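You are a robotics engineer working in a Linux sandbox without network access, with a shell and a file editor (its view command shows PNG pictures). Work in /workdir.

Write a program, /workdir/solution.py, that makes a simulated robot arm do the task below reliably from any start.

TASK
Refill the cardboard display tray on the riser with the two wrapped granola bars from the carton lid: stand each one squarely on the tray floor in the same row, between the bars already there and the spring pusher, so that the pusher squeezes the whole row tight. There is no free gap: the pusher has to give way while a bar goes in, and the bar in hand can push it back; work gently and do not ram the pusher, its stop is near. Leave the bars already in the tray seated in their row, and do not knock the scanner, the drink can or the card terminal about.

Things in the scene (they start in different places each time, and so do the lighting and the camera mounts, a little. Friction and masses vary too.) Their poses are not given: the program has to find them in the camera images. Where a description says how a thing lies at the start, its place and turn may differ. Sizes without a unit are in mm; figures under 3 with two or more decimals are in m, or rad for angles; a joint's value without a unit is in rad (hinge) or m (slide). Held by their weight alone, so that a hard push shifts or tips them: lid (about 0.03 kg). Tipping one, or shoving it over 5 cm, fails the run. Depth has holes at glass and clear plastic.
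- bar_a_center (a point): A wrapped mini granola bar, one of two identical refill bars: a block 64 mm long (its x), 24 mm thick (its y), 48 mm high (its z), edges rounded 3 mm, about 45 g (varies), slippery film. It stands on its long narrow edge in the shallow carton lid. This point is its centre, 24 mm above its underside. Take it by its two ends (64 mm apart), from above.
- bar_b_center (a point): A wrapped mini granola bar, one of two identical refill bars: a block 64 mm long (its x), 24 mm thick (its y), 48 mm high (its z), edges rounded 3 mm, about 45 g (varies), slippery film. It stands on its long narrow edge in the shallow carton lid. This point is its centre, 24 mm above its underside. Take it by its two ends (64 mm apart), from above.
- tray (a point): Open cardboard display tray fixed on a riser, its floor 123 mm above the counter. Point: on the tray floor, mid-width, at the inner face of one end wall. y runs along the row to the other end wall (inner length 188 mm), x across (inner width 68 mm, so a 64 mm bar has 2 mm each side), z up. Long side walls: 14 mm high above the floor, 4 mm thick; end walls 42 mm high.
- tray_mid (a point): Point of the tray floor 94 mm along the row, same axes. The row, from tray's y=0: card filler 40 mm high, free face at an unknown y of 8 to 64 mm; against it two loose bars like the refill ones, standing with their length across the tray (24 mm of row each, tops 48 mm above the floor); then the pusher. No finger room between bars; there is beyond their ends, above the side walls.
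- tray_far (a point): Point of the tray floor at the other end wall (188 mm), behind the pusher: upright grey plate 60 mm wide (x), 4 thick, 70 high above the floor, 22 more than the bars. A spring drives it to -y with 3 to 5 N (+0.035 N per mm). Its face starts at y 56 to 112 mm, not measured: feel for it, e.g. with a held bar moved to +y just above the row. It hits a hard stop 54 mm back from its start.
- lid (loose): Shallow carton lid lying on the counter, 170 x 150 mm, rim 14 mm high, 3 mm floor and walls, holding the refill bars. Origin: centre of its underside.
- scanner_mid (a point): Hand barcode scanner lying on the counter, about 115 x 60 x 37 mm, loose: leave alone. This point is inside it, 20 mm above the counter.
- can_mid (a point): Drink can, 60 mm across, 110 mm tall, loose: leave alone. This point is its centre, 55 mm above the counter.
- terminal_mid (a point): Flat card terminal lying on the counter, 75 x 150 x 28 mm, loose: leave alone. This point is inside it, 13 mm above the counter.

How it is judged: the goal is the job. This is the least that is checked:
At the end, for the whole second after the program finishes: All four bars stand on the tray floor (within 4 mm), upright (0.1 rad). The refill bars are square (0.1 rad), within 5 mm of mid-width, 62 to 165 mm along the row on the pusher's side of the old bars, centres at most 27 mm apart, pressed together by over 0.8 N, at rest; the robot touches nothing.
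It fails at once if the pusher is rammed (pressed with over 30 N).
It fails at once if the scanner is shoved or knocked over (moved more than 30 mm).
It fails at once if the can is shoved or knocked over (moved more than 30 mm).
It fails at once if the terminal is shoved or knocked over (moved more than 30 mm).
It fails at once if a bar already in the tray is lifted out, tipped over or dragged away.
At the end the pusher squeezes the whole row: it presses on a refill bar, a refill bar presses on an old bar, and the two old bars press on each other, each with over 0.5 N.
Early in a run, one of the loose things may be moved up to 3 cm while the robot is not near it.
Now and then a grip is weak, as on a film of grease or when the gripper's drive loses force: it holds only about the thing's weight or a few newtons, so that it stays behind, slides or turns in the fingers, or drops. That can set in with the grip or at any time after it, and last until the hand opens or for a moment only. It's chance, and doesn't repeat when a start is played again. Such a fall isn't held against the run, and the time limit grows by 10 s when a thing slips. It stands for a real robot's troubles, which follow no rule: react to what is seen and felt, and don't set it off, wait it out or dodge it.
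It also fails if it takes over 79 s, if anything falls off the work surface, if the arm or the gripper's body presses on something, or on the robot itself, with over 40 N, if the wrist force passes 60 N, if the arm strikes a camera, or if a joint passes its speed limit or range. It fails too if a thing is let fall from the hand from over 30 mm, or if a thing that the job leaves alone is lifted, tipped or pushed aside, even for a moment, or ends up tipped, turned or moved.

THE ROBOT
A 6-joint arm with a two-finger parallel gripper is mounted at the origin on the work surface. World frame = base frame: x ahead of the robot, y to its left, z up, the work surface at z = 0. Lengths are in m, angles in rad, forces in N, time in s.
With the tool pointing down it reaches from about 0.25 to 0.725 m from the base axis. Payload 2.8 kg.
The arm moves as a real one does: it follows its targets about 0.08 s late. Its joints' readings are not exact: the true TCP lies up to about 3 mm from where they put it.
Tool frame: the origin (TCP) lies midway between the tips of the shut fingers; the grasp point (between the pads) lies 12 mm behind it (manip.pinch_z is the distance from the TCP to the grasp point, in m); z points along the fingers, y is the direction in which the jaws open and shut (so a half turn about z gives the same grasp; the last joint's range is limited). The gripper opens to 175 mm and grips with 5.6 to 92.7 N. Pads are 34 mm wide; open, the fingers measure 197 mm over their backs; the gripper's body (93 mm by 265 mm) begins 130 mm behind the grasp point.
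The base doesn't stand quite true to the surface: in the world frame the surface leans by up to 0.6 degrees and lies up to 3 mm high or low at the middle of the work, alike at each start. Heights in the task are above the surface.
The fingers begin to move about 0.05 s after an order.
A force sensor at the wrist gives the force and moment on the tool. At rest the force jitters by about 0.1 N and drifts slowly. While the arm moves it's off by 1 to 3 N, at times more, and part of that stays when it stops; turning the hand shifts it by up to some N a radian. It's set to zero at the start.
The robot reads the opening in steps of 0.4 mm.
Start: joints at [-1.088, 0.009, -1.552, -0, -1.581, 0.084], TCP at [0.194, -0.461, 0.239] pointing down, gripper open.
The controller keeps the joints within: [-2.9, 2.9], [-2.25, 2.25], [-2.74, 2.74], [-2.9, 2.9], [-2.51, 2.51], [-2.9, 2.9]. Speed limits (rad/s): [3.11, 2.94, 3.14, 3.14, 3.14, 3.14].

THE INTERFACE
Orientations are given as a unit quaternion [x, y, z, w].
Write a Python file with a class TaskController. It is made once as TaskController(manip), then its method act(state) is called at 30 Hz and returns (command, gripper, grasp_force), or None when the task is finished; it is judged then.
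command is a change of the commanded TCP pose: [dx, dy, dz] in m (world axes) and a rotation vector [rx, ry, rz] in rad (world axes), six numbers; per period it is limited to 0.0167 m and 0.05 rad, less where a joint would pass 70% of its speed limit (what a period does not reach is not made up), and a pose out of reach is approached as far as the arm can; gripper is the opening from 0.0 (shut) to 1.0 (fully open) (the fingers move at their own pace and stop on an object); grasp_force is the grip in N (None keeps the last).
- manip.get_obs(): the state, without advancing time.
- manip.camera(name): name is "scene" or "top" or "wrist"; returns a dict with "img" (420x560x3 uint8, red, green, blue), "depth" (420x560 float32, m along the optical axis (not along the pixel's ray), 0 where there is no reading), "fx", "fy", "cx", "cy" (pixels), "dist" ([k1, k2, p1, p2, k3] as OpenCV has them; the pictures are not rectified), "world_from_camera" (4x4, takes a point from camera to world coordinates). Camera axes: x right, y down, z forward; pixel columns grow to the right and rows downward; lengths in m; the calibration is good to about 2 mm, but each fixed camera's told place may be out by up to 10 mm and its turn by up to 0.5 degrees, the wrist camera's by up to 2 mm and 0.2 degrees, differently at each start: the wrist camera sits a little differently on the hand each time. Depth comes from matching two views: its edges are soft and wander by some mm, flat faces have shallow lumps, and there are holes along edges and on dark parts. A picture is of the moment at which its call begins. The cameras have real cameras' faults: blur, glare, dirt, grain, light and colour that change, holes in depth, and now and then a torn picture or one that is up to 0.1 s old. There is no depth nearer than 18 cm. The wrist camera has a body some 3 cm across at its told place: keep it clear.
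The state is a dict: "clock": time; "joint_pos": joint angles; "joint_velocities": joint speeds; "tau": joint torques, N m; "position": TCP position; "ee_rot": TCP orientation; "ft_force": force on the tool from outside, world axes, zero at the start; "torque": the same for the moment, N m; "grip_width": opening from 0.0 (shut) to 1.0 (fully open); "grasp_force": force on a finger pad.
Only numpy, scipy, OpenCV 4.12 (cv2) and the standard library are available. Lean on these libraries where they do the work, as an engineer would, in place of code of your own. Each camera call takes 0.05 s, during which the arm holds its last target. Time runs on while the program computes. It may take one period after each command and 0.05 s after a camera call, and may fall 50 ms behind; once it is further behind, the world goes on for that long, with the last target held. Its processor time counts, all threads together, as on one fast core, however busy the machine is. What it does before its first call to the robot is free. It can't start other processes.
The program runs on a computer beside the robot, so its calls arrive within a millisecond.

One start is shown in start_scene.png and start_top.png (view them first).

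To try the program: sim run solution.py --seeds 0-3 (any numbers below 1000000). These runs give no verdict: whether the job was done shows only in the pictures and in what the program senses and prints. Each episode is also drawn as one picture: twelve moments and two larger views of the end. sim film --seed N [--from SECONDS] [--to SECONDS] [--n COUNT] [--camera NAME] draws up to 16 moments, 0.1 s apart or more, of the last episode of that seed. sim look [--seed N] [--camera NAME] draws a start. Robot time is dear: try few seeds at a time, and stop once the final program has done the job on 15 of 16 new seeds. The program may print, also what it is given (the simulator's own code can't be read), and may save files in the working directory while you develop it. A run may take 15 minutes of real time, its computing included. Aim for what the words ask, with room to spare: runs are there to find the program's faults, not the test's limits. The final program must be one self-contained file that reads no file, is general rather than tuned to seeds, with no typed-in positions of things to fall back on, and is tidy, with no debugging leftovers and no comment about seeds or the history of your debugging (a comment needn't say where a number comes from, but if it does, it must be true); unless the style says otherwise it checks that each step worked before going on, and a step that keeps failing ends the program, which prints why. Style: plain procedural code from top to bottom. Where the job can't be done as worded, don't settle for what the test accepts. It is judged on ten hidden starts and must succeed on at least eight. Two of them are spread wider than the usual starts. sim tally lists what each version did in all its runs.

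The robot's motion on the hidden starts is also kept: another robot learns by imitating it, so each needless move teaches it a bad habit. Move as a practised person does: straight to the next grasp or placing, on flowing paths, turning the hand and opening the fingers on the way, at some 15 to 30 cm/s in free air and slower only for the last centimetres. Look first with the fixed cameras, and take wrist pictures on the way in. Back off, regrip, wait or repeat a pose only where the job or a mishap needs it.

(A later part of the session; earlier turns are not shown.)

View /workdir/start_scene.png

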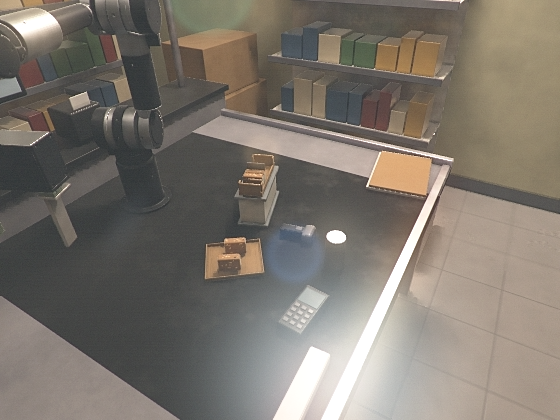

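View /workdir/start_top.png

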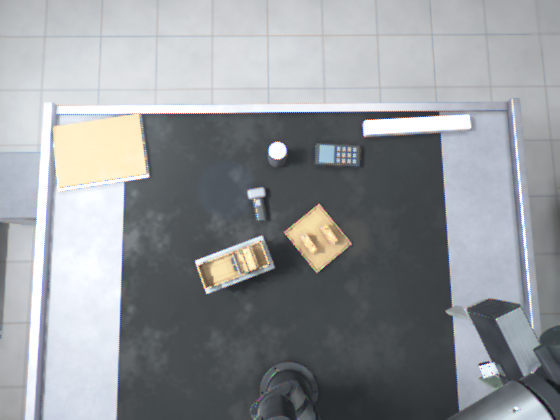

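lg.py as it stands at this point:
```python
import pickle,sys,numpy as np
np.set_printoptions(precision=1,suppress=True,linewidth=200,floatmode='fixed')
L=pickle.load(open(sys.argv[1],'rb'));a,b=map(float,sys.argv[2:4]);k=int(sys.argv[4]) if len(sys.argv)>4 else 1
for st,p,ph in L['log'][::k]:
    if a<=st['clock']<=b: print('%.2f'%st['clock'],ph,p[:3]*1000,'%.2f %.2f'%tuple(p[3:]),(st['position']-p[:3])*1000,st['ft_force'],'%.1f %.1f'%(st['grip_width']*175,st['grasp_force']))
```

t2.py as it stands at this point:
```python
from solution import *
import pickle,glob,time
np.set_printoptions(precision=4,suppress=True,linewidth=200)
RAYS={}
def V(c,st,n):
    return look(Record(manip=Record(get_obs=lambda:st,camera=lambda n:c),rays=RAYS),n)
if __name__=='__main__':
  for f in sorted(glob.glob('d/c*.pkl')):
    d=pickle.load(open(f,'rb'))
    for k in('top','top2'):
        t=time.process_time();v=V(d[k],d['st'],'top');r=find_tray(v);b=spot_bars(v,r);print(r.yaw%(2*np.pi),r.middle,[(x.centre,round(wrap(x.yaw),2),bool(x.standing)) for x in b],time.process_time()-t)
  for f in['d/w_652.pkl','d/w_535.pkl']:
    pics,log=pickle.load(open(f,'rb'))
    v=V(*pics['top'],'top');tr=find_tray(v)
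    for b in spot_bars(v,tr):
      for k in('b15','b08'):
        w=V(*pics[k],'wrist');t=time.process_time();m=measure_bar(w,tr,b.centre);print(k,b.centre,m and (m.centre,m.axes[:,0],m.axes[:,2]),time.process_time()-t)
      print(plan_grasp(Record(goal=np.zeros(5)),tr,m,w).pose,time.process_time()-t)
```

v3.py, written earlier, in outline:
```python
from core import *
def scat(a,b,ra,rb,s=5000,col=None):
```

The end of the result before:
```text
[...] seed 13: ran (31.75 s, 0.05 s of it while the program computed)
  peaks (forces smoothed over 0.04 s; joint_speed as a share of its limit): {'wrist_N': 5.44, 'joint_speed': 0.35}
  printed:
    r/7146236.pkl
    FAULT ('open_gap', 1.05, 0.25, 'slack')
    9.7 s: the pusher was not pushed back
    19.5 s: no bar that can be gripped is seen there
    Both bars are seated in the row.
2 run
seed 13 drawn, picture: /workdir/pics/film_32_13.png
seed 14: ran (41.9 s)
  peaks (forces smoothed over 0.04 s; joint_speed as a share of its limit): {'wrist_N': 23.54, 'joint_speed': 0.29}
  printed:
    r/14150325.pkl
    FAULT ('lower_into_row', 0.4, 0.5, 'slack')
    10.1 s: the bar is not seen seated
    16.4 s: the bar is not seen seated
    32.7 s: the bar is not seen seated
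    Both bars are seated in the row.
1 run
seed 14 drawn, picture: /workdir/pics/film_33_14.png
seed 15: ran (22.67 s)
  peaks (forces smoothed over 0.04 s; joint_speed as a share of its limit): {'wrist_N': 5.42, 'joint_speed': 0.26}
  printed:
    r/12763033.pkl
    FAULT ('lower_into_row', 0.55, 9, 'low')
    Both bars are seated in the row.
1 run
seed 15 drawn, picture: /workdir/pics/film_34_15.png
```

```bash
cd /workdir; F='measure_tray|> |find_tray|which_way|< approach'; awk '$1>6 && $1<56' r/810018.txt | grep -vE "$F" | cut -c1-150;echo; awk '$1>6&&$1<23' r/7146236.txt | grep -vE "$F" | cut -c1-150;echo;  awk '$1>6' r/14150325.txt | grep -vE "$F" | cut -c1-150; python3 - <<'E'
import cv2,numpy as np
cv2.imwrite('pics/a.png',np.hstack([cv2.imread('pics/film_%s.png'%k)[675:,150:500] for k in('30_11','32_12','32_13','33_14','34_15')]))
E
```

View /workdir/pics/a.png

```text
7.07 measure_grip {centre=[ 0.032  -0.0014  0.003 ] pitch=-0.064}  7ms
7.95 measure_grip {centre=[-0.0088 -0.0014  0.0003] pitch=0.2015}  8ms
7.95 < open_gap {centre=[-0.0088 -0.0014  0.0003] pitch=0.2015} False F [-0.3 -0.1  0.2]
9.17 bar_is_seated False  4ms
9.17 measure_bar None  23ms
9.32 bar_is_seated False  3ms
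9.32 measure_bar None  16ms
9.47 < search_tray None F [-0.3  0.3  0.3]
9.47 < after_fall None F [-0.3  0.3  0.3]
9.47 spot_bars ['{centre=[0.5734 0.2451 0.1546] top=0.1786 yaw=3.0131 standing=0.0}', '{centre=[ 0.4106 -0.1233  0.0284] top=0.0524 yaw=0.003 standing
10.02 measure_bar None  15ms
10.73 measure_bar None  16ms
10.98 measure_bar None  20ms
11.23 spot_bars ['{centre=[0.574  0.2473 0.1537] top=0.1777 yaw=2.9076 standing=0.0}', '{centre=[ 0.4076 -0.1202  0.0293] top=0.0533 yaw=0.1616 standi
13.58 measure_bar {centre=[ 0.4109 -0.1218  0.0244] top=0.0484 bottom=0.0004 yaw=0.1548}  16ms
13.67 plan_grasp {pose=[ 0.4103 -0.1179  0.0234  0.1548 -0.    ] grip={ready=1.0 jaws=0.0 pitch=0.0 centre=[ 0.004 -0.    -0.001] up=[ 0.  0. -1.]} op
15.33 < grasp True F [-0.6 -0.  -0.2]
15.63 measure_grip {centre=[ 0.0037 -0.0013 -0.0015] pitch=0.0}  7ms
15.88 < lift_bar {centre=[ 0.0037 -0.0013 -0.0015] pitch=0.0} True F [-1.1 -0.1 -1.9]
17.68 measure_grip {centre=[ 0.0038 -0.0011 -0.0014] pitch=0.0}  8ms
17.68 < carry {centre=[ 0.0038 -0.0011 -0.0014] pitch=0.0} F [-0.2 -0.6  0.1]
19.00 measure_grip {centre=[ 0.0037 -0.0013 -0.0014] pitch=0.0}  7ms
19.00 < open_gap {centre=[ 0.0037 -0.0013 -0.0014] pitch=0.0} True F [-0.2 -3.9 -0.1]
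20.38 < lower_into_row None F [-1.8 -3.2  0. ]
21.02 bar_is_seated True  3ms
21.02 spot_bars ['{centre=[0.4657 0.0703 0.0004] top=0.0244 yaw=2.1306 standing=0.0}']  19ms
23.88 measure_bar {centre=[0.4591 0.0703 0.0082] top=0.0202 bottom=-0.0038 yaw=2.1161}  16ms
25.13 plan_grasp {pose=[ 0.4494  0.0644  0.0054  2.1161 -0.3   ] grip={ready=0.0 jaws=0.0 pitch=-1.2708 centre=[ 0.01  -0.    -0.006] up=[ 0.9553 -0. 
28.82 < grasp True F [-0.2  0.1  0.7]
30.65 < free_spot [ 0.3881  0.0389 -0.0025] 0.4999999999999998 F [-0.2 -0.3 -0. ]
35.12 < set_down {centre=[0.3881 0.0389 0.0215] top=0.0455 yaw=0.5 up=[ 0.01   -0.0182  0.9998]} F [ 0.4 -2.2 -0.5]
37.42 measure_bar {centre=[0.3876 0.0442 0.0206] top=0.0446 bottom=-0.0034 yaw=0.5307}  15ms
37.50 plan_grasp {pose=[ 0.3855  0.0477  0.0196  0.5307 -0.    ] grip={ready=1.0 jaws=0.0 pitch=0.0 centre=[ 0.004  0.    -0.001] up=[ 0.  0. -1.]} op
39.17 < grasp True F [-0.3 -0.1  0.3]
39.47 measure_grip {centre=[ 0.004  -0.0014  0.0014] pitch=0.0}  8ms
40.45 measure_grip {centre=[ 0.0041 -0.0013  0.0051] pitch=0.0}  3ms
40.45 < lift_bar {centre=[ 0.0041 -0.0013  0.0051] pitch=0.0} False F [-0.5 -0.4 -1.2]
43.70 < set_down {centre=[0.3876 0.0442 0.0206] top=0.0446 yaw=0.5307} F [-0.5  0.7  0. ]
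44.43 measure_bar {centre=[0.3884 0.0448 0.0207] top=0.0447 bottom=-0.0033 yaw=0.5391}  15ms
44.52 plan_grasp {pose=[ 0.3863  0.0482  0.0197  0.5391 -0.    ] grip={ready=1.0 jaws=0.0 pitch=0.0 centre=[ 0.004  0.    -0.001] up=[ 0.  0. -1.]} op
46.15 < grasp True F [-0.4 -0.2  0.5]
46.45 measure_grip {centre=[ 0.0034 -0.0012  0.0015] pitch=0.0}  7ms
47.13 < lift_bar {centre=[ 0.0034 -0.0012  0.0015] pitch=0.0} True F [0.5 0.1 0.9]
48.57 measure_grip {centre=[ 0.0035 -0.0012  0.0014] pitch=0.0}  3ms
48.57 < carry {centre=[ 0.0035 -0.0012  0.0014] pitch=0.0} F [-0.4  0.1  0.2]
49.88 measure_grip {centre=[ 0.0034 -0.0012  0.0015] pitch=0.0}  7ms
49.88 < open_gap {centre=[ 0.0034 -0.0012  0.0015] pitch=0.0} True F [-0.1 -4.6 -0.7]
51.27 < lower_into_row None F [-1.6 -4.4  0.1]
51.87 bar_is_seated False  0ms
52.78 bar_is_seated False  4ms
52.78 measure_bar {centre=[0.5773 0.2743 0.1465] top=0.1705 bottom=0.1225 yaw=2.928}  12ms
52.78 < search_tray {centre=[0.5773 0.2743 0.1465] top=0.1705 bottom=0.1225 yaw=2.928} F [-0.2  0.1  0.4]
53.17 measure_bar {centre=[0.5779 0.2738 0.1465] top=0.1705 bottom=0.1225 yaw=2.9094}  16ms
53.25 plan_grasp {pose=[ 0.5788  0.2777  0.1455 -0.2322 -0.    ] grip={ready=1.0 jaws=0.0 pitch=0.0 centre=[ 0.004  0.    -0.001] up=[ 0.  0. -1.]} op
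55.88 < grasp True F [-0.7  0.3 -0.6]

6.35 measure_grip {centre=[ 0.0033 -0.0001 -0.0013] pitch=0.0}  3ms
6.35 < carry {centre=[ 0.0033 -0.0001 -0.0013] pitch=0.0} F [ 0.2  0.5 -0.3]
7.57 measure_grip {centre=[0.0301 0.0001 0.0027] pitch=-0.0703}  8ms
8.45 measure_grip {centre=[ 0.0272 -0.0001  0.0077] pitch=-0.0611}  8ms
8.45 < open_gap {centre=[ 0.0272 -0.0001  0.0077] pitch=-0.0611} False F [0.9 0.4 0.3]
9.67 bar_is_seated False  4ms
9.67 measure_bar {centre=[0.592  0.2636 0.1903] top=0.2143 bottom=0.1663 yaw=2.8999}  12ms
9.67 < search_tray {centre=[0.592  0.2636 0.1903] top=0.2143 bottom=0.1663 yaw=2.8999} F [0.6 0.5 0.4]
9.67 < after_fall {centre=[0.592  0.2636 0.1903] top=0.2143 bottom=0.1663 yaw=2.8999} F [0.6 0.5 0.4]
10.55 measure_bar {centre=[0.5914 0.2637 0.1902] top=0.2142 bottom=0.1662 yaw=2.9304}  12ms
10.63 plan_grasp {pose=[ 0.5923  0.2676  0.1892 -0.2112 -0.    ] grip={ready=1.0 jaws=0.0 pitch=0.0 centre=[ 0.004 -0.    -0.001] up=[ 0.  0. -1.]} op
13.23 < grasp True F [0.5 0.5 0.8]
13.50 measure_grip {centre=[ 0.0042  0.0001 -0.0005] pitch=0.0}  7ms
13.50 < lift_bar {centre=[ 0.0042  0.0001 -0.0005] pitch=0.0} True F [-1.1  0.3 -2. ]
13.98 measure_grip {centre=[ 0.0041  0.0001 -0.0005] pitch=0.0}  4ms
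13.98 < carry {centre=[ 0.0041  0.0001 -0.0005] pitch=0.0} F [ 0.2  1.8 -0.7]
15.30 measure_grip {centre=[ 0.0041  0.     -0.0005] pitch=0.0}  8ms
15.30 < open_gap {centre=[ 0.0041  0.     -0.0005] pitch=0.0} True F [ 1.3 -3.4 -0.3]
16.68 < lower_into_row None F [ 0.3 -3.4  0.5]
17.32 bar_is_seated True  3ms
17.32 spot_bars ['{centre=[0.6054 0.3373 0.1556] top=0.1796 yaw=3.0165 standing=0.0}', '{centre=[ 0.5916 -0.1763  0.0271] top=0.0511 yaw=2.6487 standi
18.28 measure_bar None  11ms
19.00 measure_bar None  12ms
19.25 measure_bar None  12ms
19.50 spot_bars ['{centre=[0.6104 0.3382 0.1531] top=0.1771 yaw=2.8732 standing=0.0}', '{centre=[ 0.5875 -0.1741  0.0246] top=0.0486 yaw=2.6922 standi
22.32 measure_bar {centre=[ 0.5834 -0.1769  0.0244] top=0.0484 bottom=0.0004 yaw=2.6127}  15ms
22.40 plan_grasp {pose=[ 0.5854 -0.1735  0.0234 -0.5289 -0.    ] grip={ready=1.0 jaws=0.0 pitch=0.0 centre=[ 0.004 -0.    -0.001] up=[ 0.  0. -1.]} op

7.13 measure_grip {centre=[ 0.0031 -0.0004 -0.0009] pitch=0.0}  8ms
7.13 < open_gap {centre=[ 0.0031 -0.0004 -0.0009] pitch=0.0} True F [ 0.2 -4.1 -1.3]
8.52 < lower_into_row None F [-3.3 14.1  4.9]
9.15 bar_is_seated False  0ms
10.07 bar_is_seated False  3ms
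10.07 measure_bar {centre=[0.5121 0.2399 0.1787] top=0.2027 bottom=0.1547 yaw=0.2727}  12ms
10.07 < search_tray {centre=[0.5121 0.2399 0.1787] top=0.2027 bottom=0.1547 yaw=0.2727} F [-0.1  0.1 -0.4]
10.58 measure_bar {centre=[0.5137 0.2406 0.1787] top=0.2027 bottom=0.1547 yaw=0.2704}  7ms
10.67 plan_grasp {pose=[ 0.5126  0.2445  0.1777  0.2704 -0.    ] grip={ready=1.0 jaws=0.0 pitch=0.0 centre=[ 0.004 -0.    -0.001] up=[ 0.  0. -1.]} op
13.27 < grasp True F [-6.8 -3.3  4.4]
14.83 < lower_into_row None F [0.3 0.8 1.4]
15.47 bar_is_seated False  0ms
16.35 bar_is_seated False  4ms
16.35 measure_bar {centre=[0.512  0.2416 0.1474] top=0.1714 bottom=0.1234 yaw=0.2609}  12ms
16.35 < search_tray {centre=[0.512  0.2416 0.1474] top=0.1714 bottom=0.1234 yaw=0.2609} F [ 0.1 -0.1 -0.4]
16.73 measure_bar {centre=[0.512  0.2423 0.1473] top=0.1713 bottom=0.1233 yaw=0.258}  16ms
16.82 plan_grasp {pose=[0.5109 0.2462 0.1463 0.258  0.    ] grip={ready=1.0 jaws=0.0 pitch=0.0 centre=[ 0.004  0.    -0.001]} opening=0.09}  7ms
19.42 < grasp True F [-0.6 -0.  -0.5]
20.18 < lower_into_row None F [ 0.9 -3.3  0.4]
20.82 bar_is_seated True  0ms
20.82 spot_bars ['{centre=[ 0.451  -0.1159  0.0274] top=0.0514 yaw=0.0049 standing=1.0}']  12ms
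22.62 measure_bar {centre=[ 0.4585 -0.1197  0.0243] top=0.0483 bottom=0.0003 yaw=0.0811}  11ms
22.70 plan_grasp {pose=[ 0.4581 -0.1157  0.0233  0.0811 -0.    ] grip={ready=1.0 jaws=0.0 pitch=0.0 centre=[ 0.004  0.    -0.001] up=[ 0.  0. -1.]} op
24.37 < grasp True F [-0.1  0.4 -0.8]
24.67 measure_grip {centre=[ 0.0041 -0.0006 -0.0012] pitch=0.0}  4ms
24.92 < lift_bar {centre=[ 0.0041 -0.0006 -0.0012] pitch=0.0} True F [-0.3  0.4 -0.9]
26.68 measure_grip {centre=[ 0.004  -0.0006 -0.001 ] pitch=0.0}  8ms
26.68 < carry {centre=[ 0.004  -0.0006 -0.001 ] pitch=0.0} F [ 0.4  0.2 -0.3]
28.00 measure_grip {centre=[ 0.0041 -0.0005 -0.0011] pitch=0.0}  8ms
28.00 < open_gap {centre=[ 0.0041 -0.0005 -0.0011] pitch=0.0} True F [ 0.5 -4.9 -1.8]
31.42 < lower_into_row None F [ 1.8 -4.3 -1.1]
31.82 bar_is_seated False  0ms
32.67 bar_is_seated False  0ms
32.67 measure_bar {centre=[0.5208 0.2073 0.1905] top=0.2145 bottom=0.1665 yaw=0.2734}  15ms
32.67 < search_tray {centre=[0.5208 0.2073 0.1905] top=0.2145 bottom=0.1665 yaw=0.2734} F [-0.2  0.  -0.1]
33.55 measure_bar {centre=[0.5214 0.2073 0.1906] top=0.2146 bottom=0.1666 yaw=0.3309}  11ms
33.63 plan_grasp {pose=[ 0.5201  0.2111  0.1896  0.3309 -0.    ] grip={ready=1.0 jaws=0.0 pitch=0.0 centre=[ 0.004  0.    -0.001] up=[ 0.  0. -1.]} op
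36.23 < grasp True F [-0.1  0.1  1. ]
36.53 measure_grip {centre=[ 0.0036 -0.0006 -0.0004] pitch=0.0}  8ms
36.53 < lift_bar {centre=[ 0.0036 -0.0006 -0.0004] pitch=0.0} True F [ 0.3  0.4 -0.5]
37.05 measure_grip {centre=[ 0.0037 -0.0005 -0.0004] pitch=0.0}  8ms
37.05 < carry {centre=[ 0.0037 -0.0005 -0.0004] pitch=0.0} F [ 0.2  0.7 -0.8]
38.37 measure_grip {centre=[ 0.0037 -0.0007 -0.0004] pitch=0.0}  7ms
38.37 < open_gap {centre=[ 0.0037 -0.0007 -0.0004] pitch=0.0} True F [ 0.2 -5.4 -1.3]
39.75 < lower_into_row None F [ 1.7 -4.6  0.2]
40.35 bar_is_seated True  4ms
```

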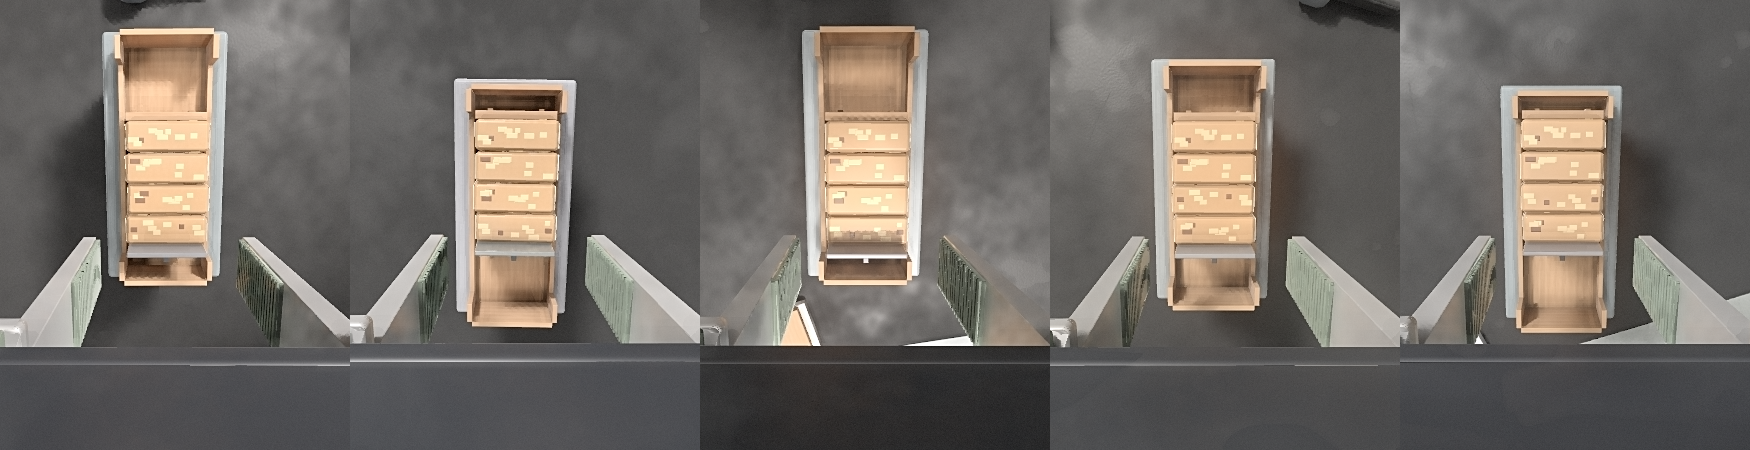

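```bash
cd /workdir; P() { python3 lg.py "$@" | cut -d' ' -f1,3- | cut -c1-110; echo; }; P r/14150325.pkl 13.2 14.9 3; P r/14150325.pkl 28 29.6 2; P r/810018.pkl 39.0 39.8 2; P r/810018.pkl 46.0 46.5 2; P r/810018.pkl 50.4 51.4 2; grep measure_tray r/810018.txt r/14150325.txt| cut -c1-100
```

```text
13.20 [512.6 244.5 177.7] 0.27 -0.00 [-0.2 -0.4  0.6] [-15.3  -5.3   4.9] 64.3 16.1
13.30 [512.5 244.5 177.7] 0.27 -0.00 [-0.4 -0.5  0.5] [-6.7 -3.3  4.5] 63.9 44.8
13.40 [511.7 245.1 177.7] 0.27 -0.00 [ 0.5 -1.1  0.5] [-6.4 -4.9  4.3] 63.9 44.8
13.50 [510.2 246.2 177.7] 0.26 -0.00 [ 1.4 -1.5  0.3] [-1.6 -5.1  3.8] 63.9 44.7
13.60 [509.4 246.8 177.7] 0.25 -0.00 [ 0.8 -0.7 -1.0] [ 2.4 -4.1  0.2] 63.9 44.7
13.70 [509.3 246.8 177.7] 0.25 -0.00 [-0.8  0.5 -1.4] [ 2.0 -4.0 -1.3] 63.9 44.7
13.80 [509.3 246.8 177.7] 0.25 0.00 [-1.0  0.9 -0.8] [ 0.9 -4.3 -1.4] 63.9 44.7
13.90 [509.3 246.8 177.1] 0.25 0.00 [-1.0  0.9 -0.0] [ 0.9 -4.1 -1.5] 63.9 44.7
14.00 [509.3 246.8 173.6] 0.25 0.00 [-1.0  0.9  3.5] [-0.3 -4.5 -0.6] 63.9 44.7
14.10 [509.3 246.8 167.2] 0.25 0.00 [0.2 1.6 8.4] [ 1.1 -3.6  0.8] 63.9 44.7
14.20 [509.3 246.8 160.2] 0.25 0.00 [ 0.8  1.4 10.0] [ 1.2 -3.8  0.4] 64.3 22.8
14.30 [509.3 246.8 153.7] 0.25 0.00 [0.4 0.2 9.4] [ 1.7 -3.8 -0.1] 64.3 21.8
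14.40 [509.3 246.7 149.6] 0.25 0.00 [ 0.2 -0.3  6.3] [0.2 0.2 0.8] 63.9 21.8
14.50 [509.4 246.3 146.5] 0.25 0.00 [-0.0  0.0  4.5] [-0.8  0.8  1.3] 63.9 22.0
14.60 [509.6 245.9 143.7] 0.25 0.00 [0.0 0.1 4.1] [-0.6  0.5  1.2] 63.9 22.0
14.70 [509.6 245.7 142.3] 0.25 0.00 [ 0.2 -0.4  2.5] [-0.2 -0.2  1.9] 63.9 22.0
14.80 [509.6 245.7 142.3] 0.25 0.00 [ 0.1 -0.8  0.8] [0.3 0.7 1.0] 63.9 22.0
14.90 [509.6 245.7 142.3] 0.25 0.00 [ 0.1 -0.9  0.6] [-0.6 -0.3  0.0] 65.0 0.0

28.00 [503.1 270.0 194.6] 0.25 0.00 [ 0.5 -0.4 -0.0] [ 0.5 -4.9 -1.8] 63.9 45.0
28.12 [503.1 269.8 194.6] 0.25 0.00 [ 0.7 -0.1  0.2] [ 0.6 -4.9 -1.0] 63.9 45.0
28.18 [503.1 269.7 194.4] 0.25 0.00 [0.7 0.1 0.4] [ 0.5 -4.7 -1.0] 63.9 45.0
28.25 [503.1 269.7 193.2] 0.25 0.00 [0.7 0.1 1.6] [ 0.6 -4.8 -0.9] 63.9 45.0
28.32 [503.1 269.7 190.5] 0.25 0.00 [0.7 0.1 4.3] [ 0.7 -4.7  0.0] 63.9 45.0
28.38 [503.1 269.7 186.4] 0.25 0.00 [ 0.0 -0.3  7.3] [ 0.8 -4.7  1.8] 63.9 45.0
28.45 [503.1 269.7 181.8] 0.25 0.00 [-0.3 -0.5  8.6] [ 1.1 -4.8  0.8] 63.9 45.0
28.52 [502.7 269.2 188.5] 0.25 0.00 [ 0.2  0.4 -1.4] [-3.8  4.0 28.8] 63.9 22.0
28.58 [502.7 269.2 189.0] 0.25 0.00 [ 0.1  0.6 -2.0] [ 1.6 -4.3  1.3] 63.9 22.0
28.65 [502.7 269.2 190.1] 0.25 0.00 [-0.3  0.4 -2.9] [ 2.3 -4.1  0.0] 63.9 22.0
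28.72 [502.7 269.2 190.9] 0.25 0.00 [-1.0 -0.1 -3.4] [ 2.0 -4.3 -1.5] 63.9 22.0
28.78 [502.7 269.2 191.3] 0.25 0.00 [-1.3 -0.3 -2.7] [ 1.2 -4.4 -1.7] 63.9 22.0
28.85 [502.7 269.2 191.3] 0.25 0.00 [-1.1 -0.1 -1.4] [ 1.2 -5.0 -1.3] 63.9 22.0
28.92 [502.7 269.5 191.3] 0.25 0.00 [-0.7 -0.1 -0.4] [ 1.0 -4.8 -1.3] 63.9 22.0
28.98 [502.8 270.4 191.3] 0.25 0.00 [-0.4 -0.7  0.3] [ 0.7 -4.8 -1.7] 63.9 22.0
29.05 [502.9 270.6 190.7] 0.25 0.00 [ 0.0 -0.7  1.6] [ 0.1 -4.6 -1.3] 63.9 22.0
29.12 [502.9 270.6 188.8] 0.25 0.00 [ 0.6 -0.3  4.4] [ 0.9 -4.4 -0.9] 63.9 22.0
29.18 [502.9 270.6 185.3] 0.25 0.00 [ 0.7 -0.3  7.9] [ 1.2 -5.0  1.4] 63.9 22.0
29.25 [502.9 270.6 180.8] 0.25 0.00 [ 1.0 -0.1 11.1] [ 1.0 -4.8  2.4] 63.9 22.0
29.32 [502.9 270.6 176.2] 0.25 0.00 [ 1.3  0.1 12.0] [ 1.9 -5.2  1.5] 63.9 22.0
29.38 [504.2 271.0 186.1] 0.25 0.00 [ 0.1  0.3 -1.8] [-3.8  5.2 25.0] 63.9 22.0
29.45 [504.2 271.0 186.7] 0.25 0.00 [ 0.1  0.3 -1.5] [ 0.6 -4.3 -0.3] 63.9 22.0
29.52 [504.2 271.0 187.7] 0.25 0.00 [ 0.3  0.3 -0.7] [ 1.6 -4.5 -0.3] 63.9 22.0
29.58 [504.2 271.0 188.6] 0.25 0.00 [ 0.1  0.2 -1.0] [ 2.0 -4.4 -0.9] 63.9 22.0

39.00 [385.5  47.7  19.6] 0.53 -0.00 [-0.0  0.1  2.9] [-0.4 -0.4  0.5] 84.5 0.0
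39.07 [385.5  47.7  19.6] 0.53 -0.00 [-0.0  0.1  2.9] [-0.5 -0.2  0.4] 70.4 0.0
39.13 [385.5  47.7  19.6] 0.53 -0.00 [0.0 0.1 2.9] [-0.5  0.0  0.4] 63.9 44.9
39.20 [385.5  47.7  20.1] 0.53 0.00 [-0.0  0.1  2.4] [-0.4 -0.2  0.3] 63.9 44.9
39.27 [385.5  47.7  23.6] 0.53 0.00 [-0.0  0.1 -1.1] [-0.5 -0.1  0.2] 63.9 44.9
39.33 [385.5  47.7  31.9] 0.53 0.00 [-0.1  0.1 -9.1] [ 1.0 -0.4 -1.3] 63.9 44.9
39.40 [385.5  47.7  45.4] 0.53 0.00 [ -2.0  -0.4 -18.7] [-1.5 -0.0 -4.1] 63.9 44.9
39.47 [385.5  47.7  62.4] 0.53 0.00 [ -2.6  -0.5 -25.7] [-0.7 -1.0 -2.7] 63.9 44.9
39.58 [385.5  47.7  80.4] 0.53 0.00 [  0.9   0.4 -22.3] [ 1.9 -0.0 -2.8] 63.9 44.9
39.65 [385.5  47.7  98.4] 0.53 0.00 [ -1.1  -0.0 -27.8] [-1.2 -1.2 -2.5] 63.9 44.9
39.72 [385.5  47.7 116.4] 0.53 0.00 [ -1.1  -0.0 -28.3] [-1.3 -1.1 -0.2] 63.9 44.9
39.78 [385.5  47.7 134.4] 0.53 0.00 [ -0.1   0.3 -27.5] [-0.0 -2.1  0.3] 63.9 44.9

46.02 [386.3  48.2  19.7] 0.54 -0.00 [ 0.0 -0.0  2.9] [-0.4  0.0  0.2] 78.0 0.0
46.08 [386.3  48.2  19.7] 0.54 -0.00 [ 0.0 -0.0  2.9] [-0.8 -0.3  0.2] 63.9 18.9
46.15 [386.3  48.2  19.8] 0.54 0.00 [ 0.0 -0.1  2.9] [-0.4 -0.2  0.5] 63.9 45.0
46.22 [386.3  48.2  21.4] 0.54 0.00 [ 0.0 -0.0  1.2] [-0.4 -0.1  0.6] 63.9 45.0
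46.28 [386.3  48.2  27.2] 0.54 0.00 [ 0.0 -0.0 -4.6] [-0.5 -0.5 -0.4] 63.9 45.0
46.35 [386.3  48.2  38.2] 0.54 0.00 [ -1.0  -0.1 -14.1] [ 0.2 -0.1 -2.6] 63.9 45.0
46.42 [386.3  48.2  53.7] 0.54 0.00 [ -2.6  -0.4 -22.7] [-1.2 -0.1 -4.0] 63.9 45.0

50.43 [577.5 278.8 177.3] -0.22 0.00 [-1.0 -0.4 11.0] [-0.8 -4.1  0.8] 63.9 45.0
50.50 [577.5 278.8 172.7] -0.22 0.00 [-0.7 -0.2 11.8] [-1.1 -4.4 -0.2] 63.9 45.0
50.57 [577.5 278.8 168.0] -0.22 0.00 [-0.4 -0.1 12.6] [-1.1 -4.3  1.4] 63.9 45.0
50.63 [577.5 278.8 163.3] -0.22 0.00 [-0.1  0.1 13.2] [-1.5 -4.4  2.1] 63.9 22.0
50.70 [577.5 278.8 158.8] -0.22 0.00 [ 0.0  0.2 13.2] [-1.5 -4.1  1.1] 63.9 22.0
50.77 [577.5 278.8 155.1] -0.22 0.00 [ 0.0  0.2 12.2] [-1.9 -4.5  0.0] 63.9 22.0
50.83 [577.4 278.7 152.5] -0.22 0.00 [-0.0  0.2 10.5] [-1.5 -4.3  1.2] 63.9 22.0
50.90 [577.4 278.5 150.3] -0.22 0.00 [-0.0  0.4  9.0] [-1.5 -4.2  0.8] 63.9 22.0
50.97 [577.3 278.1 148.3] -0.22 0.00 [0.0 0.7 8.2] [-1.0 -4.7  0.4] 63.9 22.0
51.03 [577.3 277.8 146.5] -0.22 0.00 [0.1 1.0 7.8] [-1.3 -4.8  0.5] 63.9 22.0
51.10 [577.2 277.7 145.3] -0.22 0.00 [-0.0  1.1  6.8] [-1.7 -4.7  0.2] 63.9 22.0
51.17 [577.2 277.6 145.1] -0.22 0.00 [-0.3  1.0  5.1] [-1.2 -4.4  0.2] 63.9 22.0
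51.23 [577.2 277.6 145.1] -0.22 0.00 [-0.5  0.9  3.9] [-1.4 -4.4 -0.1] 63.9 22.0
51.30 [577.2 277.6 145.1] -0.22 0.00 [-0.6  0.9  3.6] [-2.0 -4.4  0.7] 63.9 22.0
51.37 [577.2 277.6 145.1] -0.22 0.00 [-0.1  1.7  3.6] [-0.1  0.7  0.5] 69.3 0.0

r/810018.txt:5.85 measure_tray True {origin=[0.5587 0.1907 0.1188] yaw=-0.2332 centre=[0.574 0.255] 
r/810018.txt:17.68 measure_tray True {origin=[0.5588 0.1905 0.1188] yaw=-0.2375 centre=[0.5743 0.254
r/810018.txt:19.00 measure_tray True {origin=[0.5587 0.1904 0.1188] yaw=-0.2313 centre=[0.5739 0.254
r/810018.txt:48.57 measure_tray True {origin=[0.559  0.1906 0.1188] yaw=-0.2243 centre=[0.5737 0.255
r/810018.txt:49.88 measure_tray True {origin=[0.5588 0.1906 0.1187] yaw=-0.2223 centre=[0.5734 0.255
r/14150325.txt:5.75 measure_tray True {origin=[0.5263 0.1823 0.1185] yaw=0.2524 centre=[0.5143 0.228
r/14150325.txt:7.13 measure_tray True {origin=[0.526  0.1821 0.1185] yaw=0.2525 centre=[0.514  0.228
r/14150325.txt:26.68 measure_tray True {origin=[0.5262 0.1823 0.1186] yaw=0.2514 centre=[0.5143 0.22
r/14150325.txt:28.00 measure_tray True {origin=[0.5261 0.1817 0.1184] yaw=0.2498 centre=[0.5142 0.22
r/14150325.txt:37.05 measure_tray True {origin=[0.5266 0.182  0.1186] yaw=0.2529 centre=[0.5145 0.22
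r/14150325.txt:38.37 measure_tray True {origin=[0.5259 0.182  0.1184] yaw=0.2512 centre=[0.5139 0.22
```

```bash
cd /workdir; cat > v5.py <<'E'
from t2 import *
from v3 import scat
import sys
f=sys.argv[1];org=np.array(eval(sys.argv[2]));yaw=float(sys.argv[3]);L=pickle.load(open('r/%s.pkl'%f,'rb'));o=[]
for T in sys.argv[4:]:
    n,c,st=min([p for p in L['pics'] if p[0]=='wrist'],key=lambda p:abs(p[2]['clock']-float(T)))
    v=V(c,st,n);P=local_points(v,org,turn(yaw)).reshape(-1,3);P=P[np.abs(P[:,0])<.025]
    a=scat(P[:,1],P[:,2],(-.02,.12),(.02,.11),4500)
    o.append(np.vstack([cv2.resize(c['img'][60:330,190:400,::-1],(a.shape[1],810)),a]))
cv2.imwrite('pics/a.png',np.hstack(o))
E
python3 v5.py 14150325 "[.5261,.182,.1185]" .251 26.68 28 38.37
```

View /workdir/pics/a.png

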